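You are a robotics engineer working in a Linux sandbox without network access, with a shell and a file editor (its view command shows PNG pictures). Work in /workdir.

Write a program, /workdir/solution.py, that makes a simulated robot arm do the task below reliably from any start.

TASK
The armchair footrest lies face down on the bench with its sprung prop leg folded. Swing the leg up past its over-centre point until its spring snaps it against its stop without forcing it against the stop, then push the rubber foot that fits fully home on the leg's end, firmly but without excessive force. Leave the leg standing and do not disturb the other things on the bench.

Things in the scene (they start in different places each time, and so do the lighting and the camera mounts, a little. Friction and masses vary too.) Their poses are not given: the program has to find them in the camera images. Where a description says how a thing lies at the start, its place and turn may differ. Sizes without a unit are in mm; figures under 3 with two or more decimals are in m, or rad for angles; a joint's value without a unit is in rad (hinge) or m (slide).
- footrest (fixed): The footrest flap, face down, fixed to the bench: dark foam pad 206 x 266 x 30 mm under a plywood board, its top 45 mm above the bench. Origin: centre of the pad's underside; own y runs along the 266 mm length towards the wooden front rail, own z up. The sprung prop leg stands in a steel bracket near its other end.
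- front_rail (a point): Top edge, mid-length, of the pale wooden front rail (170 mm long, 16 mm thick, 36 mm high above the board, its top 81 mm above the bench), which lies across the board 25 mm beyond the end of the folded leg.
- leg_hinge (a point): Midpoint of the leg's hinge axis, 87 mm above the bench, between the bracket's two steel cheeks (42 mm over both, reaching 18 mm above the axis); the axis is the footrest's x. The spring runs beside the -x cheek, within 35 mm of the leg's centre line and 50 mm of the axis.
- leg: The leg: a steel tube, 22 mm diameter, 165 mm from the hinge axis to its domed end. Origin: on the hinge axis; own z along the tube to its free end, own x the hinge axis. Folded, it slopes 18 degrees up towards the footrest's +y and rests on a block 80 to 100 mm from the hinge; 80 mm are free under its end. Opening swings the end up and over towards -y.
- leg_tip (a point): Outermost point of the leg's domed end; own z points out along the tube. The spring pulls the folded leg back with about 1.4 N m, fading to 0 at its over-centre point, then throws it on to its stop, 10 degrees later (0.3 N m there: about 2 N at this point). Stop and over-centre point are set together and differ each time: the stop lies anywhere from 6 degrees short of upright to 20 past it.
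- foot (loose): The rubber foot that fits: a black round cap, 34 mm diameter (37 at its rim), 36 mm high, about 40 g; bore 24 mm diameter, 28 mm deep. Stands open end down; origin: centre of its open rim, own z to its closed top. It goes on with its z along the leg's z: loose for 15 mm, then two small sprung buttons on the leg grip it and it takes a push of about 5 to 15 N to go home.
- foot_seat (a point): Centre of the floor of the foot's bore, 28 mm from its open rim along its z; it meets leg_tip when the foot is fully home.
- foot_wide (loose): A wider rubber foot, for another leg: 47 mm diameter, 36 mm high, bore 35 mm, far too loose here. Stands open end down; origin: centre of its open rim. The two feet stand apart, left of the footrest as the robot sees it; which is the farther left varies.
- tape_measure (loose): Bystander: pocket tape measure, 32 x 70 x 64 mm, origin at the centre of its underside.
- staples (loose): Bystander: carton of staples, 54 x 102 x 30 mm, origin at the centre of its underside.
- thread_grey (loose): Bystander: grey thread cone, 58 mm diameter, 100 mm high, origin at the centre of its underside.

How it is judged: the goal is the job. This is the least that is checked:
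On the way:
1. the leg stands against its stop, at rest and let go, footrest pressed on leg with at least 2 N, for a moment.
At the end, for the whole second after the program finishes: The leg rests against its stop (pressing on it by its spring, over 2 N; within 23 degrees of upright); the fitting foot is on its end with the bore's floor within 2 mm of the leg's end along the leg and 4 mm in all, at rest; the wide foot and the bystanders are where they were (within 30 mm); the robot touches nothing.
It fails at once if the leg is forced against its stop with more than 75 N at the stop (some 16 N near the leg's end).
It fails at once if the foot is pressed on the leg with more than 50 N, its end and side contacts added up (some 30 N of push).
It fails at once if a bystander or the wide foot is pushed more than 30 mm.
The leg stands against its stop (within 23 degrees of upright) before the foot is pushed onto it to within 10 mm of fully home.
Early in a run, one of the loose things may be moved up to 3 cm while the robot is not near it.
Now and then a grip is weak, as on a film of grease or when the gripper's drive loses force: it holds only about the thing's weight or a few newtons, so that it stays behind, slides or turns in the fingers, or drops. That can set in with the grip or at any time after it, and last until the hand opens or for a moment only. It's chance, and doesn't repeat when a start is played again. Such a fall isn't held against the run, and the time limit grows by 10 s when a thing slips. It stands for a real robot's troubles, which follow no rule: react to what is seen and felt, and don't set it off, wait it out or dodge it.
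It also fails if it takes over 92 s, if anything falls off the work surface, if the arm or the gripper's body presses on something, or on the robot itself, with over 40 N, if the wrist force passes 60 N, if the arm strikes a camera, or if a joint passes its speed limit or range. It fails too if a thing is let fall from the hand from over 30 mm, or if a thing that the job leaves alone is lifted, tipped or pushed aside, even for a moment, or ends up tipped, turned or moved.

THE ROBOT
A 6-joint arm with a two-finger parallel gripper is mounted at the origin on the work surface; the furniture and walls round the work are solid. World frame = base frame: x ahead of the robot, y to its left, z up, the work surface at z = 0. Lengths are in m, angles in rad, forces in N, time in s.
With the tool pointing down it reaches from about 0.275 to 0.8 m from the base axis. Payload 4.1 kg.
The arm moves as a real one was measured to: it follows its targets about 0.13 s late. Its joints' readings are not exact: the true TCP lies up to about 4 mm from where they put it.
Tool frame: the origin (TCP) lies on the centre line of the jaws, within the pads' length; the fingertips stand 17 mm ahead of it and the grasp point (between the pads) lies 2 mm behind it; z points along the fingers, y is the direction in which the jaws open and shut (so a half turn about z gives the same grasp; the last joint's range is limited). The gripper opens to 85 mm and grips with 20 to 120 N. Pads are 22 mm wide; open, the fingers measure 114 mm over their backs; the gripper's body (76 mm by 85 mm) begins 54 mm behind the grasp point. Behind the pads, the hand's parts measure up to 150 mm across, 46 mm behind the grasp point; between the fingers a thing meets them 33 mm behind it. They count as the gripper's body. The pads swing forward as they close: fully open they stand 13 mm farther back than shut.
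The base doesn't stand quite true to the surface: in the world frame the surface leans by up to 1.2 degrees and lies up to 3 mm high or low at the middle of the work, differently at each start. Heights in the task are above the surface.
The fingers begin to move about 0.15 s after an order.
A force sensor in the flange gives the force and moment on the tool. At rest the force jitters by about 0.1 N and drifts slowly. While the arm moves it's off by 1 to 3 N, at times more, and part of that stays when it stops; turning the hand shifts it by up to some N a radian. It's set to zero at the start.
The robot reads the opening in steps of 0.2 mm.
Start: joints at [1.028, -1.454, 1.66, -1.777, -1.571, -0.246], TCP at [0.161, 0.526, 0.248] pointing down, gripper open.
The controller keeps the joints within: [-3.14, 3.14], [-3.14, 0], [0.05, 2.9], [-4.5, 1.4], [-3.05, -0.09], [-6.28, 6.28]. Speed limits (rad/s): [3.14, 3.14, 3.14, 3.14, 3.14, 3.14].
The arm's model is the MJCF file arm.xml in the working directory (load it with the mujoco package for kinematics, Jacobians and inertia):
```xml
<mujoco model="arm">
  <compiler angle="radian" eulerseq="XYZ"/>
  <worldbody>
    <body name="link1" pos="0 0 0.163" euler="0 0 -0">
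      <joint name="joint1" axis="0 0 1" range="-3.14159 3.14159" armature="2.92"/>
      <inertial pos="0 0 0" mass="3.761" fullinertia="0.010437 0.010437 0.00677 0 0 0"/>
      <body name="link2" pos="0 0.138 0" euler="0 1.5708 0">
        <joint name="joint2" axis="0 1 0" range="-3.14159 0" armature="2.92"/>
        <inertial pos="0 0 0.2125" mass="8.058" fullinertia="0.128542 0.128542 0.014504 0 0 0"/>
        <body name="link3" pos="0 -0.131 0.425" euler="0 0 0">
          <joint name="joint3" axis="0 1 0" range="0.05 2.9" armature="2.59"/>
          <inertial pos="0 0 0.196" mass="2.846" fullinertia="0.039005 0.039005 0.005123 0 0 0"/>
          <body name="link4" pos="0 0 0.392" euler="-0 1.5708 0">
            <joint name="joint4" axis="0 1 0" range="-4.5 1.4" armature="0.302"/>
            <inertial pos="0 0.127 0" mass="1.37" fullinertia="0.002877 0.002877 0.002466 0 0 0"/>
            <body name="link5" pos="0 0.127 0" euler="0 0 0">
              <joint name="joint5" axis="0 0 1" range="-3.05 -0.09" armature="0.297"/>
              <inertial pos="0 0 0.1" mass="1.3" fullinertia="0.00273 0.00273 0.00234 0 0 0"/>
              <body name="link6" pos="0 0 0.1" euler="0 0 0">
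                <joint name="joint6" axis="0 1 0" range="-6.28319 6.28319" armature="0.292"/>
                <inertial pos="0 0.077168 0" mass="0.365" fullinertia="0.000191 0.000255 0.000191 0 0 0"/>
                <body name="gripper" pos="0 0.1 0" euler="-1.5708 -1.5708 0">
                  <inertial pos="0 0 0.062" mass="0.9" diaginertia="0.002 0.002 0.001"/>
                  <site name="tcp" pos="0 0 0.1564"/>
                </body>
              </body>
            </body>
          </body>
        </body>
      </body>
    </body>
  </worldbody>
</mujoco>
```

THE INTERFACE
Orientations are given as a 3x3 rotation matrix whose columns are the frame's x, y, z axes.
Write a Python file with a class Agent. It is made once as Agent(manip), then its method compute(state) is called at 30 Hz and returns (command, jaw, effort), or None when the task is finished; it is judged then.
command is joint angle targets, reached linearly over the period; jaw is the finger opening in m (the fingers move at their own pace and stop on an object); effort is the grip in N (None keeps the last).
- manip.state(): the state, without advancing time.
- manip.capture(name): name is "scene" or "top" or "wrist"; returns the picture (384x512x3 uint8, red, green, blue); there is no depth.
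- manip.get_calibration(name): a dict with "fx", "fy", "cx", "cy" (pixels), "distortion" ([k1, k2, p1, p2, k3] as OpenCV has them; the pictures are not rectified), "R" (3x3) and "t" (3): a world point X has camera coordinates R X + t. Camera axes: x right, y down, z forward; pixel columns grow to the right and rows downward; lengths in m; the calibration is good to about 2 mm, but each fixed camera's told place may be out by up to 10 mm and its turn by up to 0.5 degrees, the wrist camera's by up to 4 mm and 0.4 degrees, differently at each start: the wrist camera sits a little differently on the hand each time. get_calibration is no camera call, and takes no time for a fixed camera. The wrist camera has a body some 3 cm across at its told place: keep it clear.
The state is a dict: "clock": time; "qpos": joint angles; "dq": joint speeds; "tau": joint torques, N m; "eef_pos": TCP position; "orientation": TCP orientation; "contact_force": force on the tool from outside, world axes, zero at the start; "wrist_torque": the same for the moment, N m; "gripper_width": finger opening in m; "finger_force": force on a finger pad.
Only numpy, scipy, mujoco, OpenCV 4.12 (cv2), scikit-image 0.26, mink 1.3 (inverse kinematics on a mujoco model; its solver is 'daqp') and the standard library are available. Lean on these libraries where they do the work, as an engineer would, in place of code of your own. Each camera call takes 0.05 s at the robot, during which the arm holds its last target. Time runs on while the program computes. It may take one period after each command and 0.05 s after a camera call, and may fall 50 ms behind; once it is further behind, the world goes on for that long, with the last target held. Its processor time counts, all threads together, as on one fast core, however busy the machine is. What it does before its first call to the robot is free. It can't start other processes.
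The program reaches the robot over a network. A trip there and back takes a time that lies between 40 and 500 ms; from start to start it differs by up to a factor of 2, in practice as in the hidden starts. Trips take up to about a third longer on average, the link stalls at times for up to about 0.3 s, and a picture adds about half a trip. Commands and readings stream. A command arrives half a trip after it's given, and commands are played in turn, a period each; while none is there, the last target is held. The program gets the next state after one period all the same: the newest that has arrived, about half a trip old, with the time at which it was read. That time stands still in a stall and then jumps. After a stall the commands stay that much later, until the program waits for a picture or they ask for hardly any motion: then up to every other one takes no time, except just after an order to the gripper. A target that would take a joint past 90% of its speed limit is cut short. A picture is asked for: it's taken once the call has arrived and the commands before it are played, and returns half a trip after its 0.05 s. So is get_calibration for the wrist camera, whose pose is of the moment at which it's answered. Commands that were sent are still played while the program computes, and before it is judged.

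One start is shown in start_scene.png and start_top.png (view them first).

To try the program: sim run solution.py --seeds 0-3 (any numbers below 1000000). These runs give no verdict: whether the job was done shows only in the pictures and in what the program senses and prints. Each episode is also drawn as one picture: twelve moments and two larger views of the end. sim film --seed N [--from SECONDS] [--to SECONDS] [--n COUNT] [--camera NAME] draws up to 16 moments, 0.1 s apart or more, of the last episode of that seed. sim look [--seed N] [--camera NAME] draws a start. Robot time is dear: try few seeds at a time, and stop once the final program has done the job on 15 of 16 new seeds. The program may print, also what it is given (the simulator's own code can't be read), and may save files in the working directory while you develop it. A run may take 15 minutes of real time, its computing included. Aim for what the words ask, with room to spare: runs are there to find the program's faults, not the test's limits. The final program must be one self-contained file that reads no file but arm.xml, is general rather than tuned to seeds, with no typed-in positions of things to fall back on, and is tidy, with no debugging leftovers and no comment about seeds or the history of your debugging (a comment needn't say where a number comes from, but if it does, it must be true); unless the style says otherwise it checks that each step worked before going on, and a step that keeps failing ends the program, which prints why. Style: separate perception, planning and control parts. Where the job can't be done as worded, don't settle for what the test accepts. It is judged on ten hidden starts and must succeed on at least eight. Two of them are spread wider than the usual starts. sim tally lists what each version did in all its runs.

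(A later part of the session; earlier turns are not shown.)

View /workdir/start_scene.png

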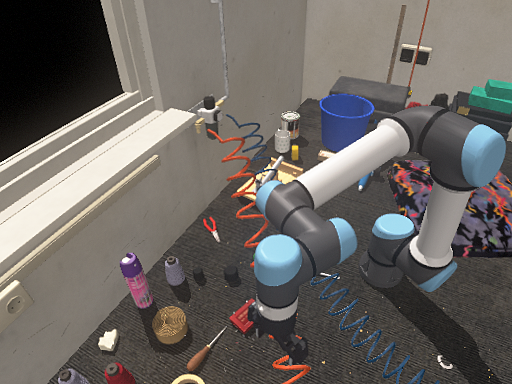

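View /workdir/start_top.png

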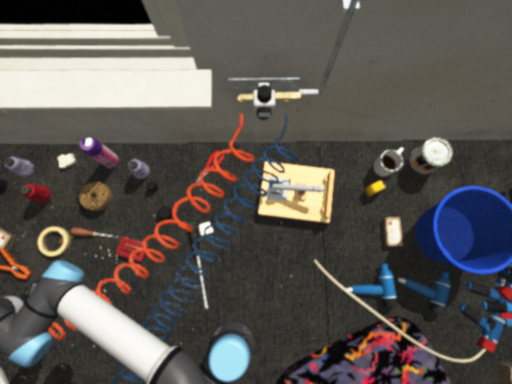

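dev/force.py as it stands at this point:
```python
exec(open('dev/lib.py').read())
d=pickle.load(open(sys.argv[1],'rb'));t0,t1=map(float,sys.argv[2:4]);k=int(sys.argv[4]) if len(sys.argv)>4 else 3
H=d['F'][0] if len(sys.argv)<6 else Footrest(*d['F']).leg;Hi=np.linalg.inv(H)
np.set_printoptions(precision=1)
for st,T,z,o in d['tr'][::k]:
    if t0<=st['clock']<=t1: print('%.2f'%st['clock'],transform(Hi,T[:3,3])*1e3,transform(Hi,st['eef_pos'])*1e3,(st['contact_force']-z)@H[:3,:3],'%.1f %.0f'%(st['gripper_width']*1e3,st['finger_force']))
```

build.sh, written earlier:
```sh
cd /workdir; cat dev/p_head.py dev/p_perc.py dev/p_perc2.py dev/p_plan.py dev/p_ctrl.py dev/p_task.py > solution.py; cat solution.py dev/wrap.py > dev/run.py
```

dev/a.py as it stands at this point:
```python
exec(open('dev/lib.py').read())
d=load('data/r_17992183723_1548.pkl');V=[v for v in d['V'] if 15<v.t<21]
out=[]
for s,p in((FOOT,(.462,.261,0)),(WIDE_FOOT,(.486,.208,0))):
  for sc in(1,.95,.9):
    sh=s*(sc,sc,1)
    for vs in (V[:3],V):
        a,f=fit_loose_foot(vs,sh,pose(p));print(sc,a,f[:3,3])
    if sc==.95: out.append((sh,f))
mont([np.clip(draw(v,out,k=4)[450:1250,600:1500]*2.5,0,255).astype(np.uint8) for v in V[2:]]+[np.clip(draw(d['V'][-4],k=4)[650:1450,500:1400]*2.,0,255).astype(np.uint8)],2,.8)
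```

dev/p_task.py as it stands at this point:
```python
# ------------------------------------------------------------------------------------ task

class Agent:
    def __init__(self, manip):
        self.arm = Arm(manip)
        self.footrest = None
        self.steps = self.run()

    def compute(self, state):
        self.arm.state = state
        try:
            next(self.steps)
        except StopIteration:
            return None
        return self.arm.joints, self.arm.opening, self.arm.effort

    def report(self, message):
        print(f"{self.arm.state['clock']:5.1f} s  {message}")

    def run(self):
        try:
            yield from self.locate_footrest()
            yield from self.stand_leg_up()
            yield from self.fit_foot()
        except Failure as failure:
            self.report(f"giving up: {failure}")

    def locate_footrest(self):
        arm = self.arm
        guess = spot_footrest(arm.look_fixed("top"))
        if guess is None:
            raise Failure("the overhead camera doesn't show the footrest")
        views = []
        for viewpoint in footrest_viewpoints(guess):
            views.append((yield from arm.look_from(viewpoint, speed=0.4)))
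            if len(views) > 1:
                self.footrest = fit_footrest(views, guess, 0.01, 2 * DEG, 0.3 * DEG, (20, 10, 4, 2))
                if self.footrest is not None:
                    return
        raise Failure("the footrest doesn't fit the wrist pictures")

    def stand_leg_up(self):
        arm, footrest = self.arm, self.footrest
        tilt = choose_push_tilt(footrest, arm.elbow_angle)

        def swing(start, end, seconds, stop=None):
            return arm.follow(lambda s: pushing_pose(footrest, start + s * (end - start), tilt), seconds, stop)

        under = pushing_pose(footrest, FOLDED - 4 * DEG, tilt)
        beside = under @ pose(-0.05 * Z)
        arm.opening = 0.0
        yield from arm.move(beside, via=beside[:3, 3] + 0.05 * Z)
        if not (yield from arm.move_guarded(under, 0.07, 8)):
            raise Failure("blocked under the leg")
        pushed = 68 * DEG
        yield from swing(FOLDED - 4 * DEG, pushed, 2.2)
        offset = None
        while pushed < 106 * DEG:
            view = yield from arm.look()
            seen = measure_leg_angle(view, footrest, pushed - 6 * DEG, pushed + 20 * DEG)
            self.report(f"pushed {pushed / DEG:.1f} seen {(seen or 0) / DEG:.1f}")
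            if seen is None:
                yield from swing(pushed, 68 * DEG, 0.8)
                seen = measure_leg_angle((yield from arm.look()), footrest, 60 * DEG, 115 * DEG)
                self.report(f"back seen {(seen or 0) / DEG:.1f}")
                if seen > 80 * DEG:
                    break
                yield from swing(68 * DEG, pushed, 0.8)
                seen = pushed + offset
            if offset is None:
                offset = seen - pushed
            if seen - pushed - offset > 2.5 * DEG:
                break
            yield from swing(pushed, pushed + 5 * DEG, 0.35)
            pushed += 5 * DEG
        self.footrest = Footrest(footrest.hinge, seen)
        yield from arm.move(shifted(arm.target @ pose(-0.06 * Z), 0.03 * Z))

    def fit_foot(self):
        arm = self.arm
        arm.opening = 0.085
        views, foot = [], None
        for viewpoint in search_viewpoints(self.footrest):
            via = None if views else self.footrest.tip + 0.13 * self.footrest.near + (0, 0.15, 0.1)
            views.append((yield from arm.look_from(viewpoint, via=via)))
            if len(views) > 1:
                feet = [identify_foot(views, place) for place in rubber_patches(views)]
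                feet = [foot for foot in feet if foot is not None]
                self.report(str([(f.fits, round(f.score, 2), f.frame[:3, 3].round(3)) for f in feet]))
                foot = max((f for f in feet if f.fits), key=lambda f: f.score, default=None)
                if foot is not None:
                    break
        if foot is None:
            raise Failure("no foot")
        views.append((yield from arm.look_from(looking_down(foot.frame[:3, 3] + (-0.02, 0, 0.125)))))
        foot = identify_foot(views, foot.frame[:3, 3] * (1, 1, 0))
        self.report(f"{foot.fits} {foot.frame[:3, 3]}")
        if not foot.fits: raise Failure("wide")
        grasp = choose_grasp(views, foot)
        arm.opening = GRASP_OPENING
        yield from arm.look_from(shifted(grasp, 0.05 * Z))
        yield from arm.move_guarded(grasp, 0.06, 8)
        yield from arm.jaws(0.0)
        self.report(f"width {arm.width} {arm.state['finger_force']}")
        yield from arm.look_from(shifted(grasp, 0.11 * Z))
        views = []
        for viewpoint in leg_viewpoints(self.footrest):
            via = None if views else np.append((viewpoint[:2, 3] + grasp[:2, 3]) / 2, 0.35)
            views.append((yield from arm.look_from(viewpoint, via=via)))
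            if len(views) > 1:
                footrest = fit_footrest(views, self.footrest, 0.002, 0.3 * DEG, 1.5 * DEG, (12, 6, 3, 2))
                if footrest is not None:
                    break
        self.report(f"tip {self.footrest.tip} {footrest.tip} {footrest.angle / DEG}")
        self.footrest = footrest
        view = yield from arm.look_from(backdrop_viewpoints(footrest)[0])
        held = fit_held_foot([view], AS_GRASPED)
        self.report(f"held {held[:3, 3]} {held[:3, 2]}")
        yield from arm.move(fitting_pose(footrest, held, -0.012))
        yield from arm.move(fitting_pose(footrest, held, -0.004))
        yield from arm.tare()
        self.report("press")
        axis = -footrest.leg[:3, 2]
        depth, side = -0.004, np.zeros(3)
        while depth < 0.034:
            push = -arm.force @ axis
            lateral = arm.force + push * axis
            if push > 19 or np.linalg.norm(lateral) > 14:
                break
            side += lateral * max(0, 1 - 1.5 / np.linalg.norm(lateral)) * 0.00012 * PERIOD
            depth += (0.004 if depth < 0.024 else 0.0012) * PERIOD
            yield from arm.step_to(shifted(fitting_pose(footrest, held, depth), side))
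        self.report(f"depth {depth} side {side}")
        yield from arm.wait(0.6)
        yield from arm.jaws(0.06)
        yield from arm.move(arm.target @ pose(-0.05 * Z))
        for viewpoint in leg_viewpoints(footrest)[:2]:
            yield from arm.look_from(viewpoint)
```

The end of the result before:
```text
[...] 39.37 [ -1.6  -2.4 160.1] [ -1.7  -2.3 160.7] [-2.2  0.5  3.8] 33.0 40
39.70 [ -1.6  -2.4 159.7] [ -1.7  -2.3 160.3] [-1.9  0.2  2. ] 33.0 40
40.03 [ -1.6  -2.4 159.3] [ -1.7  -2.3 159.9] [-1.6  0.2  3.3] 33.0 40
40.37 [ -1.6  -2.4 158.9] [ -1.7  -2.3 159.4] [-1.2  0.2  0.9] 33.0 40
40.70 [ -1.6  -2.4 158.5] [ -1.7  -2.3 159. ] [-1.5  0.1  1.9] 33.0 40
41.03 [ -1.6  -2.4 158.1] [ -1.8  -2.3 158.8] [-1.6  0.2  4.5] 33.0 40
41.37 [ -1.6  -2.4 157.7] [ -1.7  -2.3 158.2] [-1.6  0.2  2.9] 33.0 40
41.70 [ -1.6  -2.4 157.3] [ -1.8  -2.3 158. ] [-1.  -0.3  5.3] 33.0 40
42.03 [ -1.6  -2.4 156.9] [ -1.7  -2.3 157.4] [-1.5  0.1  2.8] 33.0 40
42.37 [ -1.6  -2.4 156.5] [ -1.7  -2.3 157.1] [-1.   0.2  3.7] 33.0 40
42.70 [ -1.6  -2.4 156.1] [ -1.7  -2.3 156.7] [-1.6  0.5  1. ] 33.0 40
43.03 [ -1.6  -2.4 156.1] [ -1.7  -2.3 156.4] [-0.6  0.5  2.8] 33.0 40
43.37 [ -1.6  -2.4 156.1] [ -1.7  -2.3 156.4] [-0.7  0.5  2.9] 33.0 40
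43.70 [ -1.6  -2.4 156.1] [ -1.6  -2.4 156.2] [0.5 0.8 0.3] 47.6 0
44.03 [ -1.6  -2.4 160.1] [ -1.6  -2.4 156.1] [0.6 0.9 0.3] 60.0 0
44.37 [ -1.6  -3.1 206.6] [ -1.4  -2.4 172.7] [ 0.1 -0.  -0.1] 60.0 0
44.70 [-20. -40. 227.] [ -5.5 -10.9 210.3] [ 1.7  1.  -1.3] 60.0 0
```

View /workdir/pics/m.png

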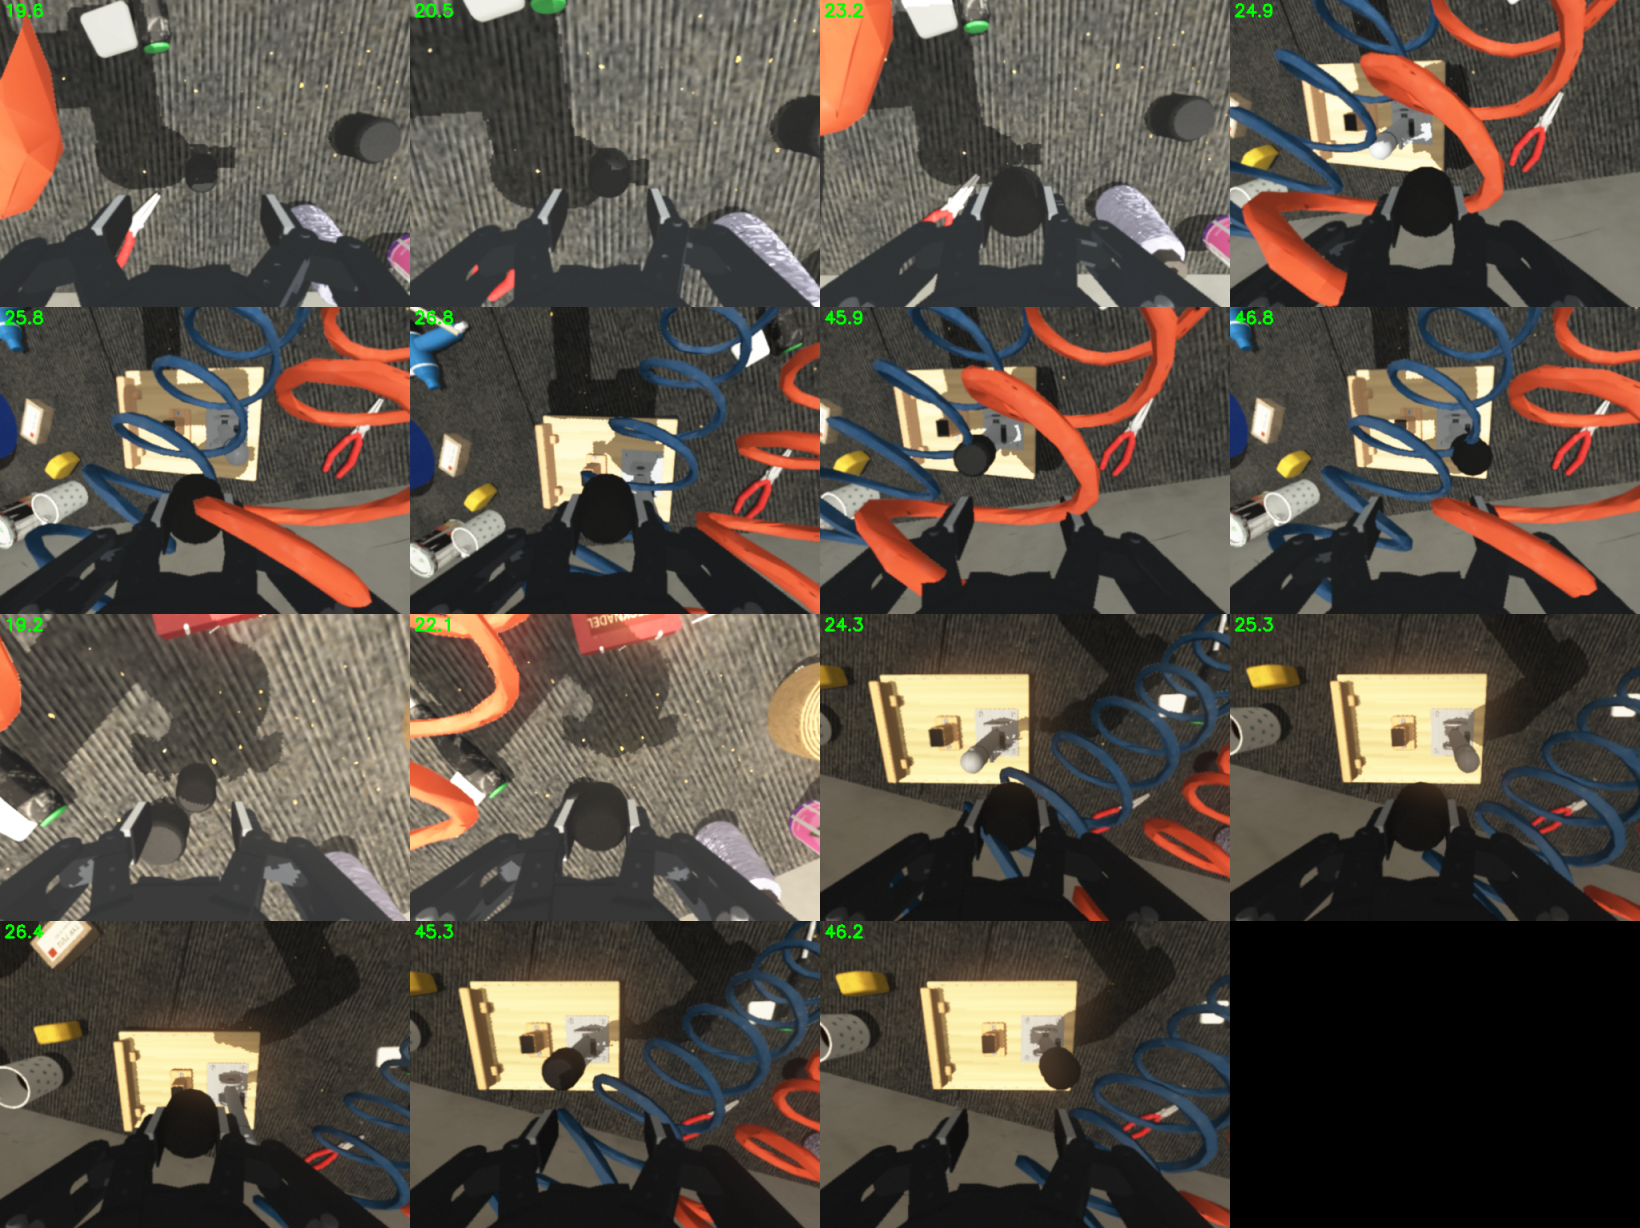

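```bash
cd /workdir; cat > dev/a.py <<'E'
exec(open('dev/lib.py').read())
ims=[]
for f in sys.argv[1:]:
    d=load(f);F=Footrest(*d['F']);V=d['V']
    g=F.leg@pose(Z*(LEG_LENGTH-.028))
    p,a,b=fit_outlines(V[-2:],lambda p,v:[(FOOT,g@pose(p[:3],(p[3],p[4],0)),rubber_edge)],np.array([.003,.003,.01,.03,.03]),(10,5,2.5));print(p,a,b)
    for v in V[-2:]: ims.append(draw(v,[(FOOT,g@pose(p[:3],(p[3],p[4],0)))],k=4)[450:1000,600:1400])
    for v in V[-5:-3]: ims.append(draw(v,[(LEG,F.leg),(BOARD,F.hinge)],k=4)[450:1000,600:1400])
    v=V[-3];h=fit_held_foot([v],AS_GRASPED);ims.append(np.clip(draw(v,[(FOOT,v.tool@h)],k=4)[750:1300,600:1400]*2.,0,255).astype(np.uint8))
    v=V[-6];ims.append(np.clip(draw(v,[(FOOT,v.tool@h)],k=4)[750:1300,600:1400]*2.,0,255).astype(np.uint8))
mont(ims,3,.7)
E
python3 dev/a.py data/r_17992186948_1676.pkl data/r_17992187017_1675.pkl
```

View /workdir/pics/m.png

View /workdir/pics/film_9_1.png

```text
[-0.0026  0.0009 -0.0021  0.0542  0.0786] [47] [59]
[-0.0014  0.0009 -0.0026  0.0107  0.0485] [74] [83]
```

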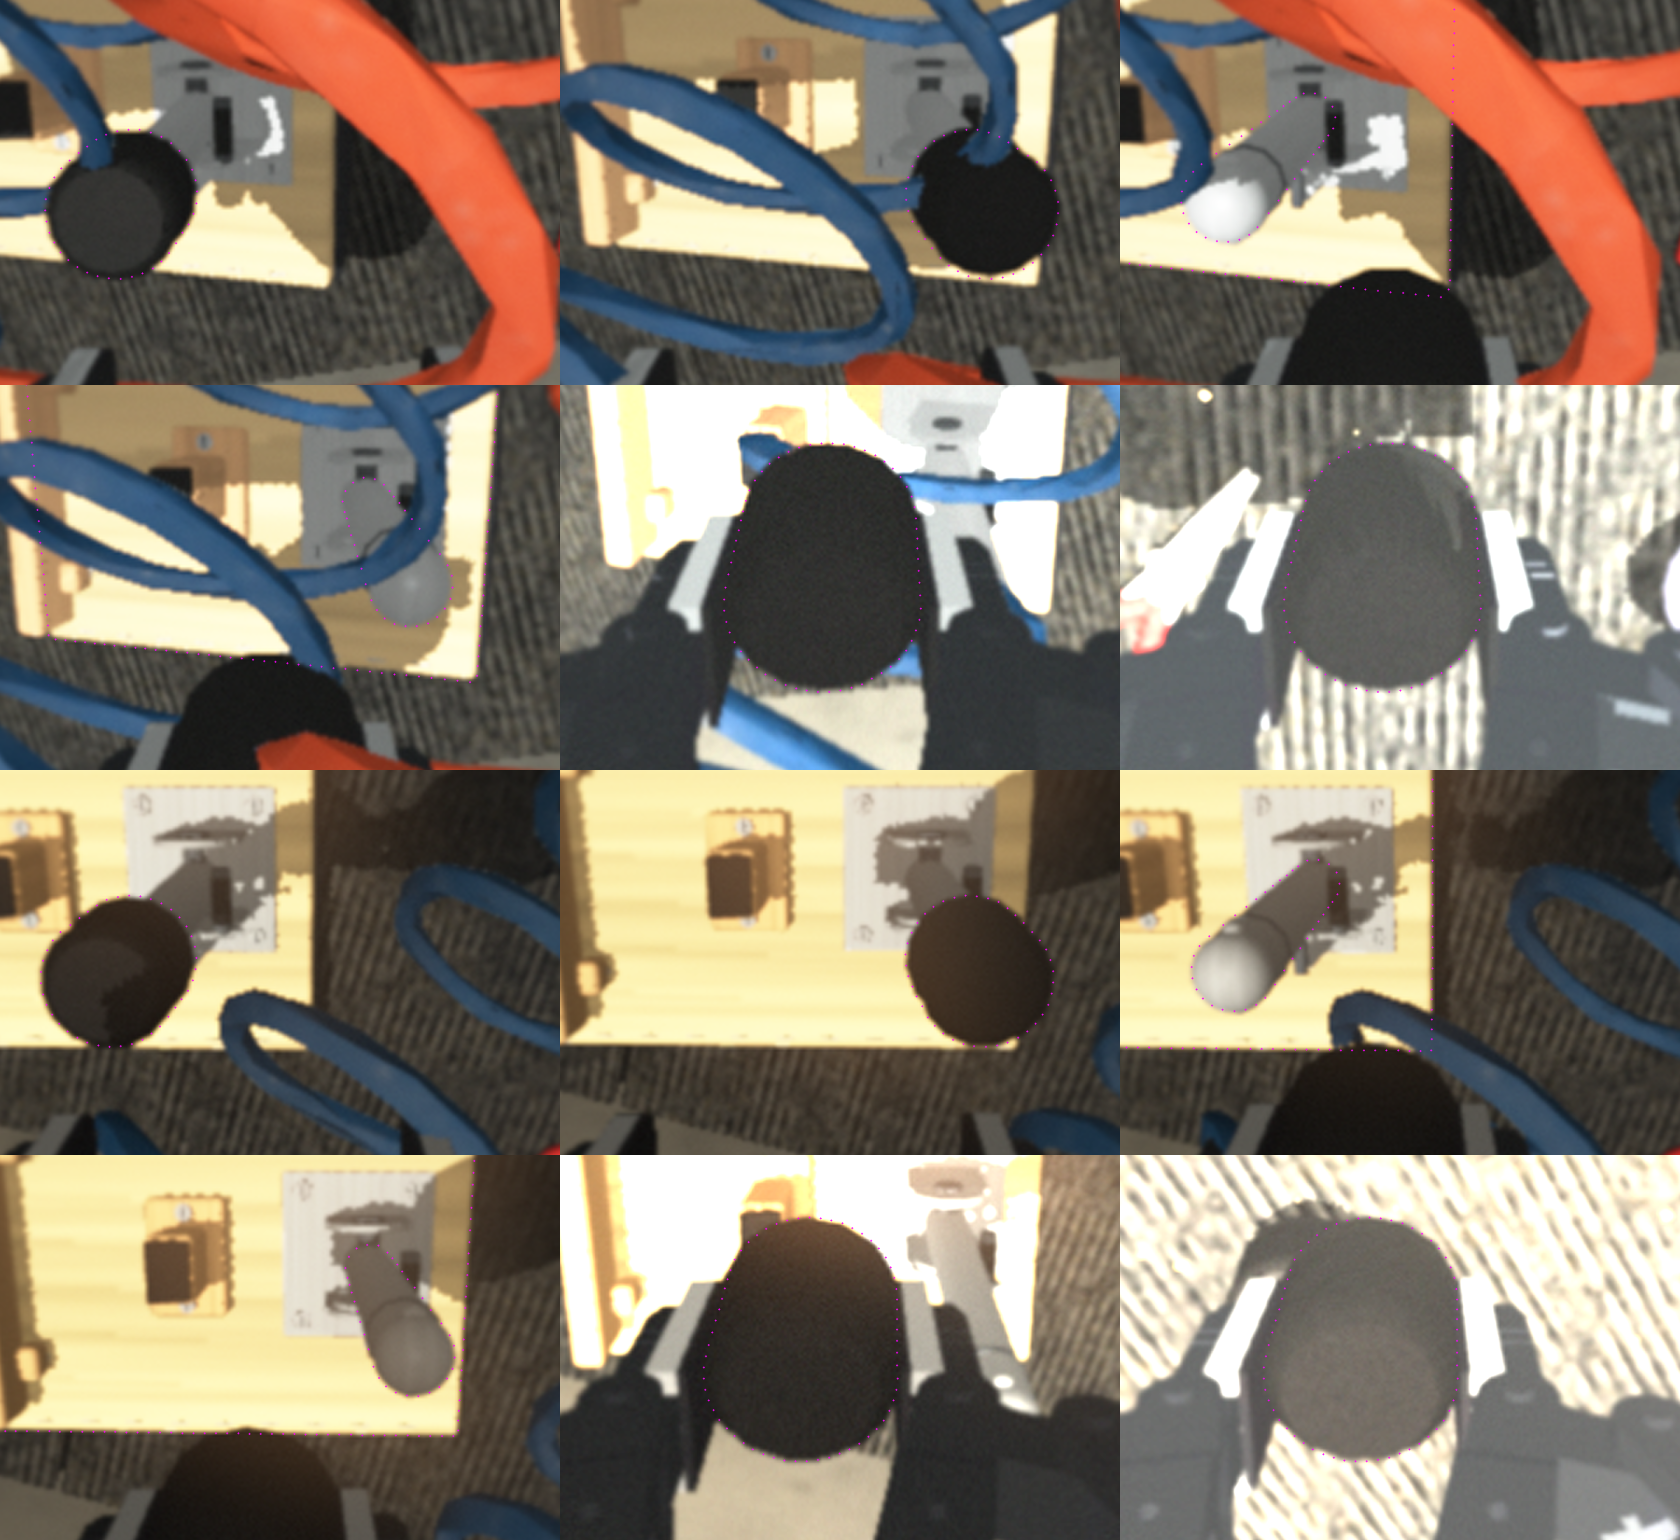

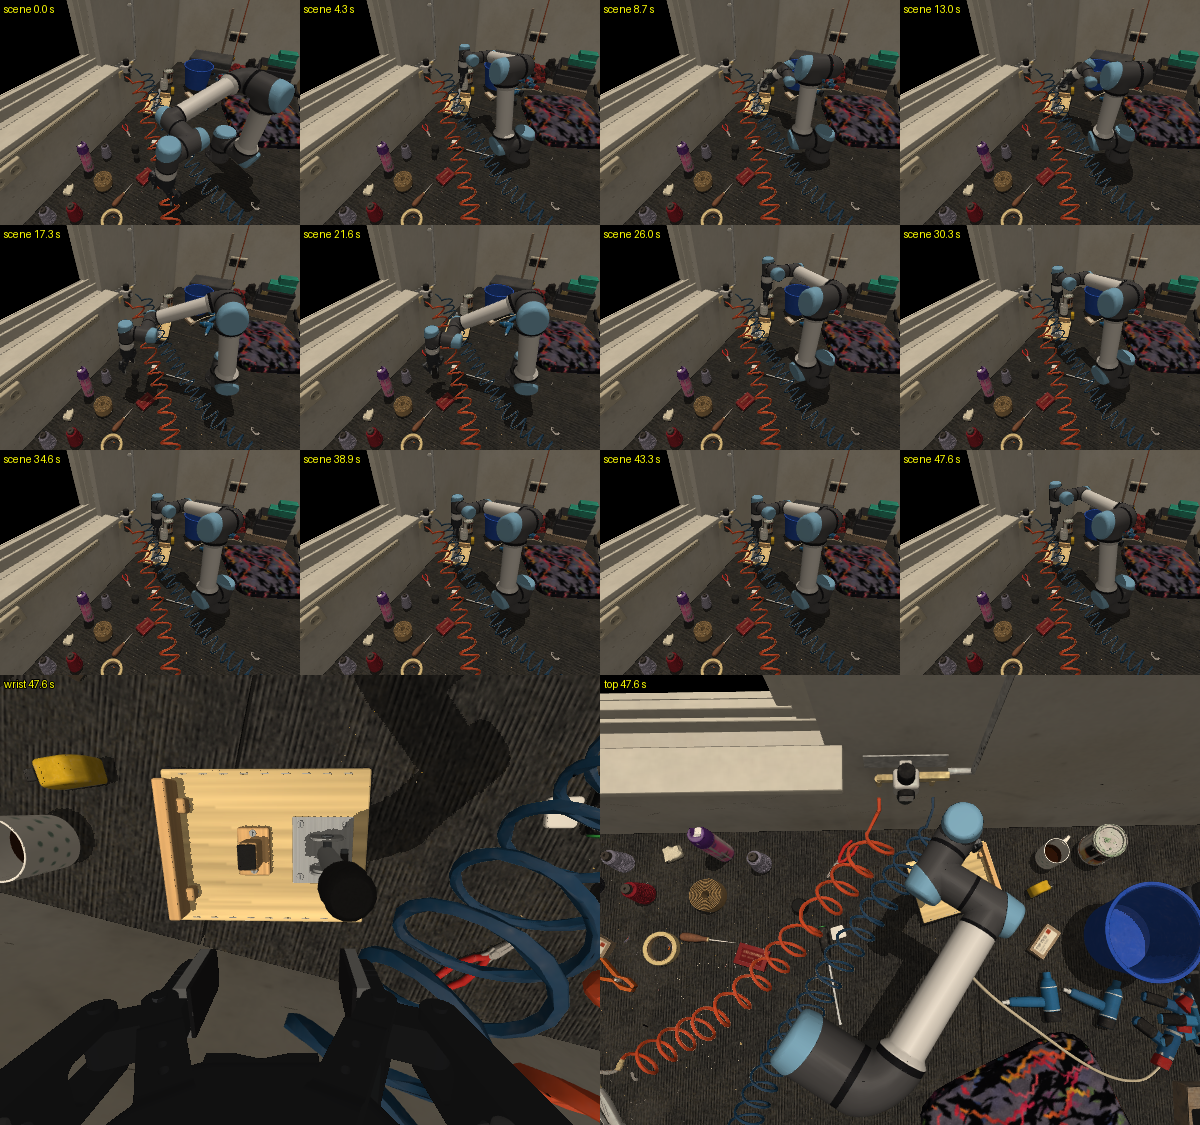

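```bash
cd /workdir; python3 - <<'E'
exec(open('dev/ed.py').read())
sub('dev/p_task.py',("depth < 0.034","depth < 0.045"),("(0.004 if depth < 0.024 else 0.0012)","(0.006 if depth < 0.026 else 0.002)"),
("        yield from arm.jaws(0.06)\n","        yield from arm.look()\n        yield from arm.jaws(0.06)\n"),
("""            yield from arm.look_from(viewpoint)
""","""            yield from arm.look_from(viewpoint)
        side = pushing_pose(footrest, footrest.angle, 50 * DEG) @ pose(-0.07 * Z)
        for dy in (0.03, -0.03):
            yield from arm.look_from(shifted(side, 0.035 * Z + dy * Y), via=side[:3, 3] + 0.08 * Z)
"""))
E
sh dev/build.sh; sim run dev/run.py --seeds 2-3 | tee out.txt; for f in $(grep -o 'data/r_.*' out.txt); do python3 dev/force.py $f 28 45 6 leg | awk '$(NF)>30'; echo; done
```

```text
seed 2: ran (47.08 s, 0.33 s of it while the program computed)
  peaks (forces smoothed over 0.04 s; joint_speed as a share of its limit): {'wrist_N': 22.27, 'joint_speed': 0.71}
  printed:
      9.4 s  pushed 68.0 seen 69.6
     10.1 s  pushed 73.0 seen 74.6
     10.9 s  pushed 78.0 seen 79.6
     11.6 s  pushed 83.0 seen 84.6
     12.4 s  pushed 88.0 seen 91.2
     13.2 s  pushed 93.0 seen 99.0
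     16.8 s  [(False, np.float64(1.03), array([ 0.48 ,  0.237, -0.008])), (True, np.float64(0.61), array([ 0.582,  0.407, -0.003]))]
     18.0 s  True [ 0.58226245  0.40545232 -0.00101067]
     21.0 s  width 0.033292 41.02382049401058
     26.3 s  tip [ 0.53814445 -0.15425605  0.24644279] [ 0.53741485 -0.15434028  0.24870121] 99.46558317819154
     27.4 s  held [0.00118731 0.00086403 0.02529602] [-5.60043318e-03 -1.22464680e-16 -9.99984317e-01]
     28.4 s  press
     39.2 s  depth 0.03779999999999988 side [ 1.92219816e-03 -3.14486600e-04 -2.50821876e-05]
    data/r_17992189518_1817.pkl
seed 3: ran (43.96 s, 0.21 s of it while the program computed)
  peaks (forces smoothed over 0.04 s; joint_speed as a share of its limit): {'wrist_N': 21.88, 'joint_speed': 0.7}
  printed:
      9.4 s  pushed 68.0 seen 68.4
     10.2 s  pushed 73.0 seen 73.8
     10.9 s  pushed 78.0 seen 86.4
     14.7 s  [(False, np.float64(1.02), array([ 0.444,  0.389, -0.012])), (True, np.float64(0.51), array([ 0.434,  0.27 , -0.007]))]
     16.0 s  True [ 0.43361647  0.27020764 -0.00705417]
     19.0 s  width 0.033128 39.01922693476081
     23.4 s  tip [ 0.57023961 -0.23903441  0.25001152] [ 0.56961232 -0.24049388  0.25122666] 86.15103219076653
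     24.4 s  held [-0.00238025  0.00033867  0.02647367] [ 1.13185149e-02 -1.22464680e-16 -9.99935944e-01]
     25.4 s  press
     36.3 s  depth 0.03799999999999988 side [2.18563765e-03 3.45732867e-04 5.52683973e-05]
    data/r_17992189307_1818.pkl
seed 2 drawn, picture: /workdir/pics/film_11_2.png
seed 3 drawn, picture: /workdir/pics/film_11_3.png
2 run
28.00 [ -1.    0.9 194.3] [  2.8   3.8 202.7] [-2.1 -0.6 -1.4] 33.3 41
28.20 [ -1.    0.9 194.3] [ -0.8   0.9 195.3] [-0.3  0.8 -0.5] 33.3 41
28.36 [ -1.    0.9 194.1] [ -1.    0.8 194.3] [-0.  -0.1 -0. ] 33.3 41
28.59 [ -1.    0.9 192.9] [ -1.    0.9 194.2] [-0.3 -0.  -0.1] 33.3 41
28.80 [ -1.    0.9 191.7] [ -1.    0.9 193.3] [-1.   0.2  0.6] 33.3 41
29.00 [ -1.    0.9 190.5] [ -1.    0.9 192.1] [-0.6 -0.4  0.2] 33.3 41
29.20 [ -1.    0.9 189.3] [ -1.    0.8 190.9] [-0.6  0.5  0.3] 33.3 41
29.40 [ -1.    0.9 188.1] [ -1.    0.8 189.7] [ 0.1 -0.2  0.1] 33.3 41
29.60 [ -1.    0.9 186.9] [ -1.    0.9 188.5] [0.2 0.  0.3] 33.3 41
29.80 [ -1.    0.9 185.7] [ -1.    0.9 187.3] [ 0.1  0.1 -0. ] 33.3 41
30.00 [ -1.    0.9 184.5] [ -1.    0.8 186.1] [0.4 0.4 0.1] 33.3 41
30.20 [ -1.    0.9 183.3] [ -1.    0.8 184.9] [-0.2 -0.5 -0.2] 33.3 41
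30.40 [ -1.    0.9 182.1] [ -1.    0.9 183.7] [-0.3 -0.4 -0.1] 33.3 41
30.60 [ -1.    0.9 180.9] [ -1.    0.8 182.5] [-0.2 -0.5 -0.3] 33.3 41
30.80 [ -1.    0.9 179.7] [ -1.    0.9 181.3] [-0.4 -0.4 -0.3] 33.3 41
31.00 [ -1.    0.9 178.5] [ -1.    0.9 180.1] [-0.5  0.1  0. ] 33.3 41
31.20 [ -1.    0.9 177.3] [ -1.    0.9 178.9] [-0.6 -0.1 -0.4] 33.3 41
31.40 [ -1.    0.9 176.1] [ -1.    0.8 177.7] [-0.7 -1.  -0.2] 33.3 41
31.60 [ -1.    0.9 174.9] [ -1.1   0.9 176.7] [-1.5 -0.9  1. ] 33.3 42
31.79 [ -1.1   0.9 173.7] [ -1.3   0.9 175.7] [-2.3 -1.2  2.5] 33.3 41
31.99 [ -1.1   0.8 172.5] [ -1.4   0.9 174.6] [-2.9 -1.5  3.4] 33.3 42
32.20 [ -1.1   0.8 171.3] [ -1.5   0.8 173.5] [-3.9 -1.6  4. ] 33.3 42
32.40 [ -1.2   0.8 170.1] [ -1.6   0.8 172.3] [-5.  -1.2  3.8] 33.3 42
32.60 [ -1.3   0.8 168.9] [ -1.7   0.8 171.2] [-5.  -0.6  4.2] 33.3 42
32.80 [ -1.4   0.8 167.7] [ -1.8   0.8 170.2] [-4.7 -0.9  5.8] 33.3 42
32.99 [ -1.4   0.7 166.5] [ -1.9   0.8 169.2] [-3.5 -1.   9. ] 33.3 42
33.19 [ -1.5   0.7 165.3] [ -2.1   0.8 167.8] [-7.8 -0.1  1.8] 33.3 41
33.39 [ -1.7   0.7 164.1] [ -2.2   0.9 166.7] [-6.7 -0.2  5.7] 33.3 42
33.60 [ -1.8   0.7 163.7] [ -2.3   0.9 165.4] [-6.  -0.6  5.8] 33.3 42
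33.79 [ -1.9   0.7 163.3] [ -2.4   0.8 164.3] [-6.7 -0.1  3.3] 33.3 42
34.00 [ -2.    0.7 162.9] [ -2.5   0.9 164. ] [-5.6  0.4  4.8] 33.3 42
34.20 [ -2.2   0.7 162.5] [ -2.5   0.8 163.3] [-6.6  0.2  0.7] 33.3 41
34.39 [ -2.3   0.7 162.1] [ -2.6   0.8 163. ] [-5.4 -0.1  2.5] 33.3 42
34.60 [ -2.4   0.7 161.7] [ -2.7   0.9 162.8] [-4.2 -0.   4.7] 33.3 42
34.79 [ -2.4   0.7 161.3] [ -2.7   0.8 162.2] [-5.1  0.7  0.9] 33.3 41
35.00 [ -2.5   0.7 160.9] [ -2.8   0.9 161.8] [-3.5  0.7  3.2] 33.3 42
35.19 [ -2.6   0.8 160.5] [ -2.8   0.8 161.4] [-4.3  0.2  0.5] 33.3 41
35.39 [ -2.6   0.8 160.1] [ -2.9   0.8 160.9] [-4.2  0.1  1.7] 33.3 41
35.60 [ -2.7   0.8 159.7] [ -3.    0.9 160.6] [-3.5  0.4  3.6] 33.3 42
35.80 [ -2.7   0.8 159.3] [ -3.    0.9 160.1] [-4.2 -0.2  1.8] 33.3 41
36.00 [ -2.8   0.8 158.9] [ -3.    0.9 159.7] [-3.6 -0.5  3.2] 33.3 42
36.20 [ -2.8   0.7 158.5] [ -3.1   0.9 159.5] [-2.9 -0.4  1.1] 33.3 41
36.40 [ -2.9   0.7 158.1] [ -3.1   0.8 158.8] [-2.3 -0.2  1.5] 33.3 41
36.60 [ -2.9   0.7 157.7] [ -3.1   0.8 158.6] [-1.9  0.1  4.2] 33.3 42
36.80 [ -2.9   0.7 157.3] [ -3.1   0.8 157.9] [-3.2 -0.3  0.3] 33.3 41
36.99 [ -2.9   0.7 156.9] [ -3.1   0.8 157.7] [-2.6 -0.4  2.8] 33.3 41
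37.19 [ -3.    0.7 156.5] [ -3.2   0.8 157.4] [-2.3 -0.1  3.7] 33.3 42
37.40 [ -3.    0.7 156.1] [ -3.1   0.8 156.7] [-2.4 -1.2  1.5] 33.3 41
37.59 [ -3.    0.7 155.7] [ -3.2   0.8 156.5] [-1.9 -0.6  4.2] 33.3 42
37.79 [ -3.    0.7 155.3] [ -3.2   0.8 156.2] [-2.6 -0.7  2.1] 33.3 41
38.00 [ -3.    0.7 154.9] [ -3.2   0.8 155.6] [-2.  -0.3  2.5] 33.3 41
38.20 [ -3.    0.7 154.5] [ -3.3   0.8 155.4] [-1.3 -0.3  4.8] 33.3 42
38.40 [ -3.    0.7 154.1] [ -3.3   0.8 155.3] [-0.4 -0.2  8.2] 33.3 42
38.60 [ -3.    0.7 153.7] [ -3.4   0.9 155.1] [ 0.7 -0.6 11.3] 33.3 42
38.80 [ -3.    0.7 153.3] [ -3.4   0.9 154.8] [ 1.4 -1.  12.3] 33.3 42
39.00 [ -3.    0.7 152.9] [ -3.4   0.9 154.7] [ 2.6 -1.  15.8] 33.3 42
39.20 [ -3.    0.7 152.5] [ -3.5   0.9 154.5] [ 3.6 -1.  19. ] 33.3 43
39.39 [ -3.    0.7 152.5] [ -3.5   0.9 154.4] [ 4.5 -0.8 22. ] 33.3 43
39.59 [ -3.    0.7 152.5] [ -3.5   0.9 154.4] [ 4.3 -0.6 22.1] 33.3 43
39.79 [ -3.    0.7 152.5] [ -3.5   0.9 154.4] [ 4.2 -0.7 22. ] 33.3 43
40.00 [ -3.    0.7 152.5] [ -3.5   0.9 154.4] [ 4.3 -0.5 21.9] 33.3 43
40.38 [ -3.    0.7 152.5] [ -3.5   0.9 154.4] [ 4.4 -0.6 22.1] 33.3 43

28.07 [  2.1   0.3 179.3] [  2.1   0.3 180.7] [ 0.4  0.9 -0. ] 33.0 40
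28.27 [  2.1   0.3 178.1] [  2.1   0.3 179.5] [0.1 0.7 0.4] 33.0 40
28.48 [  2.1   0.3 176.9] [  2.    0.3 178.4] [-0.9 -0.1  1.5] 33.0 40
28.68 [  2.1   0.3 175.7] [  1.9   0.4 177.4] [-2.  -0.2  2.8] 33.0 40
28.88 [  2.    0.3 174.5] [  1.7   0.3 176.4] [-3.5 -0.7  3.7] 33.0 40
29.07 [  2.    0.3 173.3] [  1.6   0.3 175.3] [-4.2 -0.4  4.6] 33.0 40
29.27 [  1.9   0.3 172.1] [  1.4   0.3 174.1] [-4.8 -0.4  5.1] 33.0 40
29.48 [  1.8   0.3 170.9] [  1.3   0.3 173. ] [-5.8 -0.8  4.4] 33.0 40
29.68 [  1.7   0.3 169.7] [  1.2   0.2 171.8] [-6.2 -1.1  6.4] 33.0 40
29.88 [  1.6   0.3 168.5] [  1.1   0.3 170.8] [-5.1 -1.1  8.5] 33.0 40
30.07 [  1.5   0.3 167.3] [  0.9   0.3 169.9] [-5.5 -0.8  7.8] 33.0 40
30.27 [  1.4   0.2 166.1] [  0.9   0.1 167.8] [-8.1  0.1  0. ] 33.0 40
30.48 [  1.2   0.2 165.2] [  0.7   0.1 166.9] [-6.7  0.1  4.2] 33.0 40
30.68 [  1.1   0.2 164.8] [  0.7   0.1 165.7] [-6.4 -0.6  2. ] 33.0 40
30.88 [  1.    0.2 164.4] [  0.5   0.1 165.4] [-5.9 -0.7  4.1] 33.0 40
31.07 [  0.9   0.2 164. ] [  0.5   0.1 165. ] [-6.6 -0.5  0.9] 33.0 40
31.27 [  0.8   0.2 163.6] [  0.4   0.1 164.3] [-6.1 -0.3  1.5] 33.0 40
31.48 [  0.7   0.2 163.2] [  0.3   0.1 164.1] [-5.2 -0.7  3.2] 33.0 40
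31.68 [  0.6   0.2 162.8] [  0.2   0.2 163.8] [-4.5 -0.7  5.3] 33.0 40
31.88 [  0.5   0.2 162.4] [  0.2   0.1 163.1] [-5.  -0.   1.4] 33.0 40
32.08 [  0.4   0.2 162. ] [  0.1   0.1 162.8] [-4.6 -0.6  2.8] 33.0 40
32.27 [  0.4   0.2 161.6] [ -0.    0.2 162.6] [-3.4 -0.5  5.1] 33.0 40
32.48 [  0.3   0.2 161.2] [  0.    0.1 161.9] [-3.9  0.2  1.5] 33.0 40
32.67 [  0.3   0.2 160.8] [ -0.1   0.1 161.6] [-3.3  0.1  3.2] 33.0 40
32.88 [  0.2   0.2 160.4] [ -0.1   0.2 161.4] [-2.7 -0.1  5.1] 33.0 40
33.08 [  0.2   0.2 160. ] [ -0.1   0.1 160.7] [-3.7 -0.7  1.8] 33.0 40
33.27 [  0.2   0.2 159.6] [ -0.1   0.1 160.4] [-3.4 -0.8  3.4] 33.0 40
33.48 [  0.1   0.2 159.2] [ -0.2   0.2 160.2] [-2.7 -0.7  5.5] 33.0 40
33.67 [  0.1   0.2 158.8] [ -0.2   0.1 159.5] [-3.1 -0.4  0.4] 33.0 40
33.88 [  0.    0.1 158.4] [ -0.2   0.1 159.2] [-2.4 -0.7  2.9] 33.0 40
34.08 [  0.    0.1 158. ] [ -0.3   0.2 159. ] [-2.5 -0.5  3.9] 33.0 40
34.27 [ -0.    0.1 157.6] [ -0.2   0.1 158.3] [-3.4 -0.7  1.4] 33.0 40
34.48 [ -0.1   0.1 157.2] [ -0.3   0.1 157.9] [-2.8 -1.2  2.6] 33.0 40
34.67 [ -0.1   0.1 156.8] [ -0.4   0.2 157.8] [-2.1 -0.8  4.9] 33.0 40
34.88 [ -0.1   0.1 156.4] [ -0.4   0.1 157.4] [-2.4 -0.5  2.3] 33.0 40
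35.08 [ -0.1   0.1 156. ] [ -0.4   0.1 156.8] [-2.  -0.2  2.7] 33.0 40
35.27 [ -0.1   0.1 155.6] [ -0.4   0.2 156.6] [-1.3 -0.3  5.5] 33.0 40
35.48 [ -0.1   0.1 155.2] [ -0.4   0.2 156.5] [-0.5 -0.3  8.8] 33.0 40
35.67 [ -0.1   0.1 154.8] [ -0.5   0.3 156.4] [ 0.1 -0.6 11.6] 33.0 41
35.88 [ -0.1   0.1 154.4] [ -0.5   0.3 156.1] [-0.1 -0.5 13.3] 33.0 41
36.08 [ -0.1   0.1 154. ] [ -0.6   0.3 156. ] [ 0.9 -0.9 15.9] 33.0 41
36.27 [ -0.1   0.1 153.6] [ -0.6   0.4 155.9] [ 2.  -1.2 18.8] 33.0 41
36.48 [ -0.1   0.1 153.5] [ -0.6   0.5 155.8] [ 2.8 -1.5 21.7] 33.0 42
36.67 [ -0.1   0.1 153.5] [ -0.6   0.5 155.7] [ 2.9 -1.4 22.3] 33.0 42
36.88 [ -0.1   0.1 153.5] [ -0.6   0.5 155.7] [ 2.8 -1.4 22.1] 33.0 42
37.08 [ -0.1   0.1 153.5] [ -0.6   0.5 155.7] [ 3.  -1.4 22. ] 33.0 42
37.45 [ -0.1   0.1 153.5] [ -0.6   0.5 155.7] [ 2.6 -1.4 22.4] 33.0 42
```

```bash
cd /workdir; cat > dev/a.py <<'E'
exec(open('dev/lib.py').read())
ims=[]
for f in sys.argv[1:]:
    d=load(f);F=Footrest(*d['F']);V=d['V']
    g=F.leg@pose(Z*(LEG_LENGTH-.028))
    for v in (V[-1],V[-2],V[-5]):
        c=v.project(F.tip).astype(int)*6
        ims.append(np.clip(draw(v,[(FOOT,g),(LEG,F.leg)],k=6)[c[1]-500:c[1]+300,c[0]-330:c[0]+330]*1.8,0,255).astype(np.uint8))
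mont(ims,3,.85)
E
python3 dev/a.py $(grep -o 'data/r_.*' out.txt)
```

View /workdir/pics/m.png

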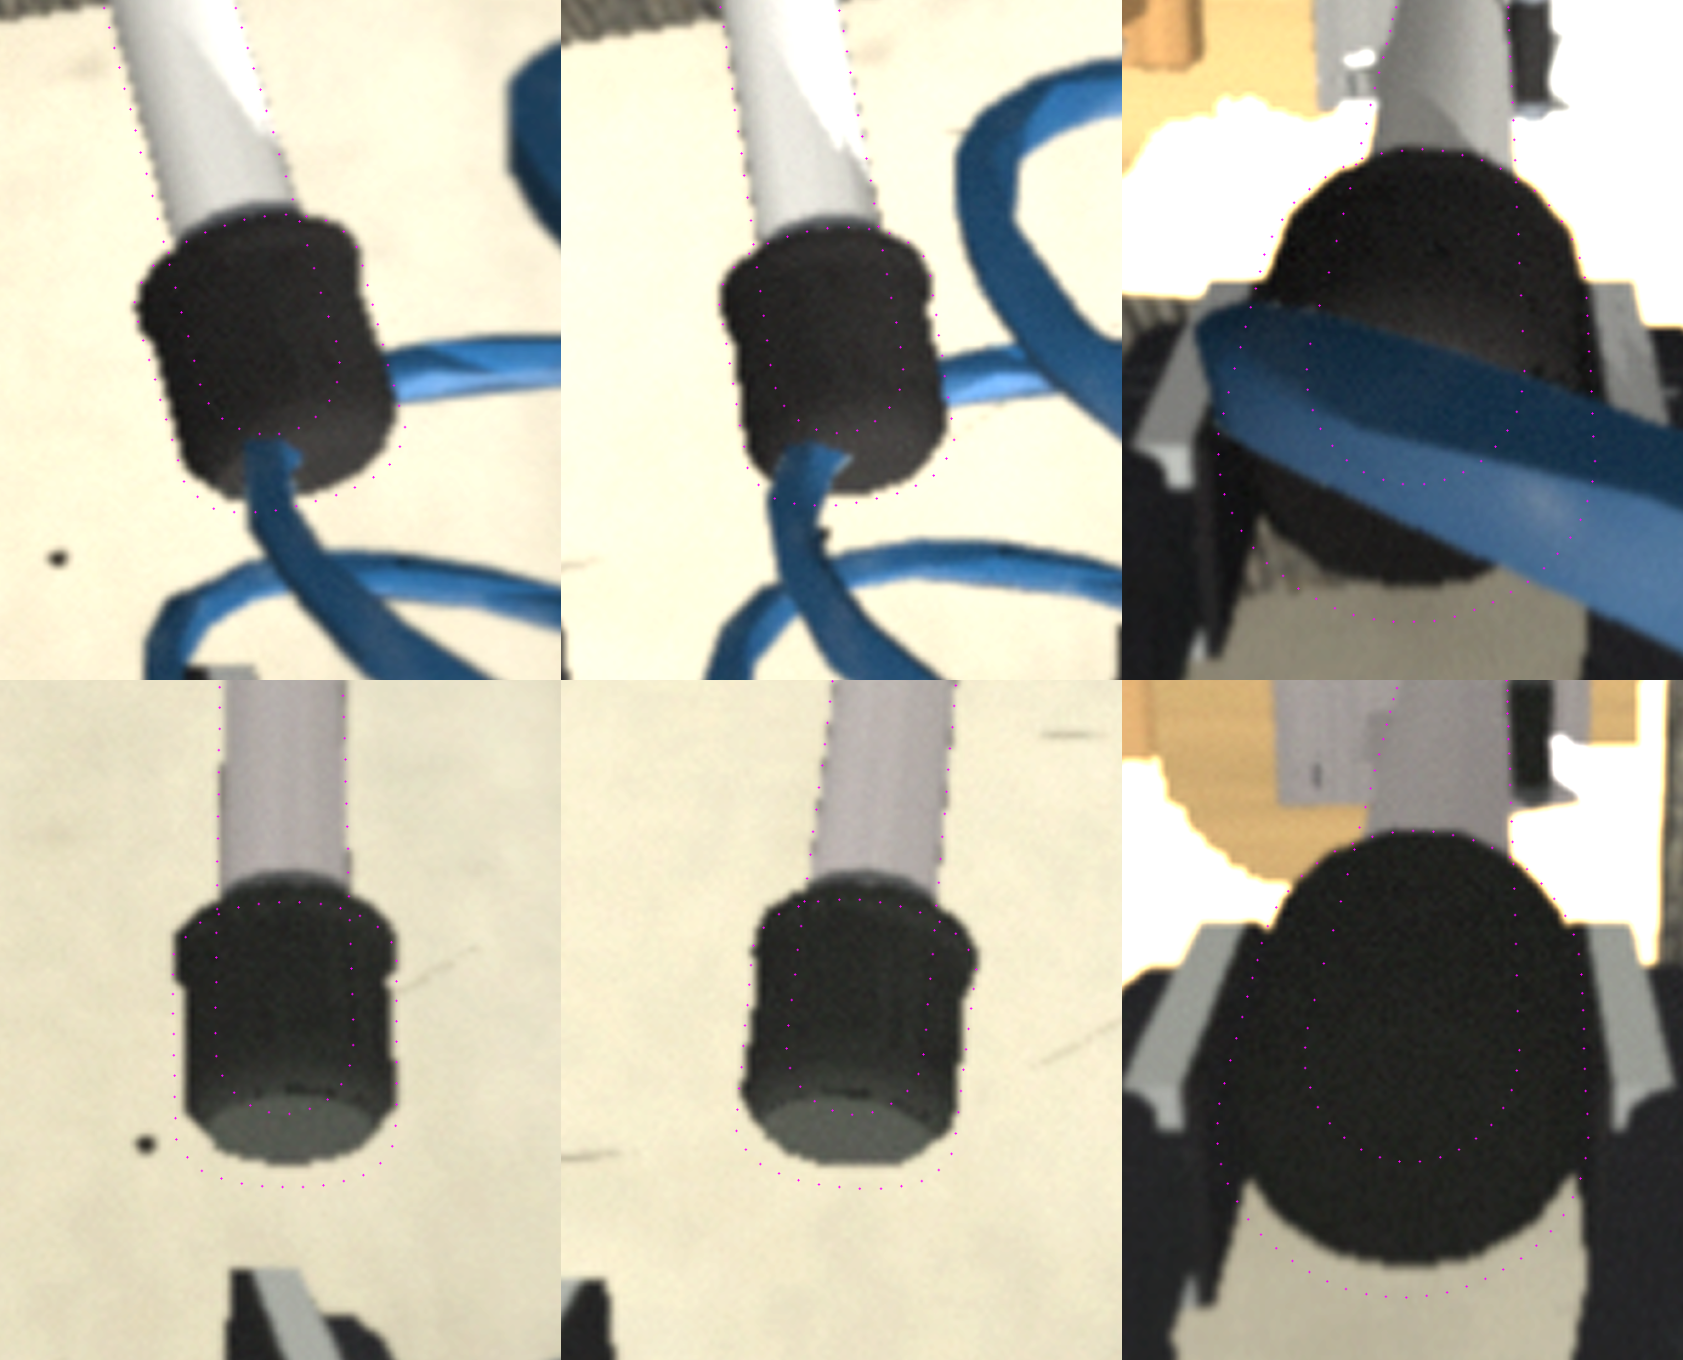

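```bash
cd /workdir; cat > dev/a.py <<'E'
exec(open('dev/lib.py').read())
D=[load(f) for f in sys.argv[1:]]
for prof in ([(0.017, 0), (0.0183, 0.002), (0.017, 0.033), (0.015, .036)],[(.0175,0),(.0185,.002),(.0185,.004),(.0165,.032),(.0135,.036)],[(.017,0),(.0183,.002),(.0183,.004),(.0163,.032),(.0135,.036)],[(.017,0),(.0183,.002),(.0183,.004),(.016,.032),(.013,.036)],[(.017,0),(.0183,.002),(.0183,.004),(.0168,.031),(.014,.036)],[(.017,0),(.018,.002),(.018,.004),(.016,.033),(.014,.036)]):
  FOOT=lathe(prof);print(prof)
  for d in D:
    F=Footrest(*d['F']);V=d['V']
    g=F.leg@pose(Z*(LEG_LENGTH-.028));o=[]
    for vs in (V[-2:],V[-4:-2]):
        p,a,b=fit_outlines(vs,lambda p,v:[(FOOT,g@pose(p[:3],(p[3],p[4],0)),rubber_edge)],np.array([.003,.003,.01,.01,.01]),(10,5,2.5,2));o.append(((p[:3]*1e3).round(1),a,b))
    h=fit_held_foot([V[-6]],AS_GRASPED);print(o,(h[:3,3]*1e3).round(1),h[0,2].round(3))
for d in D:
    F=Footrest(*d['F']);V=d['V']
    for vs in (V[-8:-6],):
        p,a,b=fit_outlines(vs,lambda p,v:[(LEG*(1,1,1),F.leg@pose(p[:3])@np.diag([1+p[3],1+p[3],1,1]),steel_edge)],np.array([.003,.003,.01,.1]),(5,2.5,2));print(p,a,b)
E
python3 dev/a.py $(grep -o 'data/r_.*' out.txt)
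```

```text
[(0.017, 0), (0.0183, 0.002), (0.017, 0.033), (0.015, 0.036)]
[(array([-1.8, -0.5, -2.6]), array([43]), array([65])), (array([-0.2,  0. , -4.5]), array([35]), array([41]))] [ 1.2  0.9 25.3] -0.006
[(array([-1.6, -0.2, -5. ]), array([58]), array([85])), (array([-1.3,  0.3, -4.2]), array([62]), array([83]))] [-2.4  0.3 26.5] 0.011
[(0.0175, 0), (0.0185, 0.002), (0.0185, 0.004), (0.0165, 0.032), (0.0135, 0.036)]
[(array([-1.5, -0.5, -2. ]), array([47]), array([63])), (array([-0.3, -0.2, -2. ]), array([38]), array([42]))] [ 1.8  1.  22.7] -0.008
[(array([-1.6, -0.1, -4.3]), array([55]), array([84])), (array([-0.9,  0.2, -1.6]), array([60]), array([83]))] [-1.7  0.4 24.2] -0.005
[(0.017, 0), (0.0183, 0.002), (0.0183, 0.004), (0.0163, 0.032), (0.0135, 0.036)]
[(array([-0.9, -0.3, -1.7]), array([50]), array([63])), (array([-0.4, -0.1, -1.5]), array([40]), array([41]))] [ 2.4  1.1 21.9] -0.012
[(array([-0.7, -0.1, -3.9]), array([63]), array([84])), (array([-1. ,  0.3, -1. ]), array([70]), array([81]))] [-1.1  0.5 23.2] -0.002
[(0.017, 0), (0.0183, 0.002), (0.0183, 0.004), (0.016, 0.032), (0.013, 0.036)]
[(array([-0.7, -0.3, -1.3]), array([51]), array([63])), (array([-0.4, -0.1, -0.8]), array([36]), array([39]))] [ 2.7  1.1 20.9] -0.008
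[(array([-0.4, -0.1, -3.6]), array([67]), array([84])), (array([-0.9,  0.3, -0.3]), array([69]), array([81]))] [-0.7  0.5 22.2] -0.004
[(0.017, 0), (0.0183, 0.002), (0.0183, 0.004), (0.0168, 0.031), (0.014, 0.036)]
[(array([-1.4, -0.3, -2.3]), array([47]), array([62])), (array([-0.2, -0. , -1.9]), array([38]), array([41]))] [ 2.  1. 23.] -0.017
[(array([-1.1, -0.2, -4.3]), array([59]), array([84])), (array([-1.1,  0.3, -1.6]), array([69]), array([81]))] [-1.5  0.4 24.3] 0.001
[(0.017, 0), (0.018, 0.002), (0.018, 0.004), (0.016, 0.033), (0.014, 0.036)]
[(array([-0.5, -0.1, -1.8]), array([53]), array([64])), (array([-0.5,  0.1, -2. ]), array([38]), array([39]))] [ 2.6  1.1 22.4] -0.013
[(array([-0.2, -0.1, -4. ]), array([63]), array([84])), (array([-0.9,  0.4, -1.4]), array([72]), array([81]))] [-1.   0.5 23.7] -0.003
[ 0.0003  0.0011  0.0026 -0.066 ] [34] [54]
[-0.0003  0.0004 -0.0011 -0.0147] [52] [74]
```

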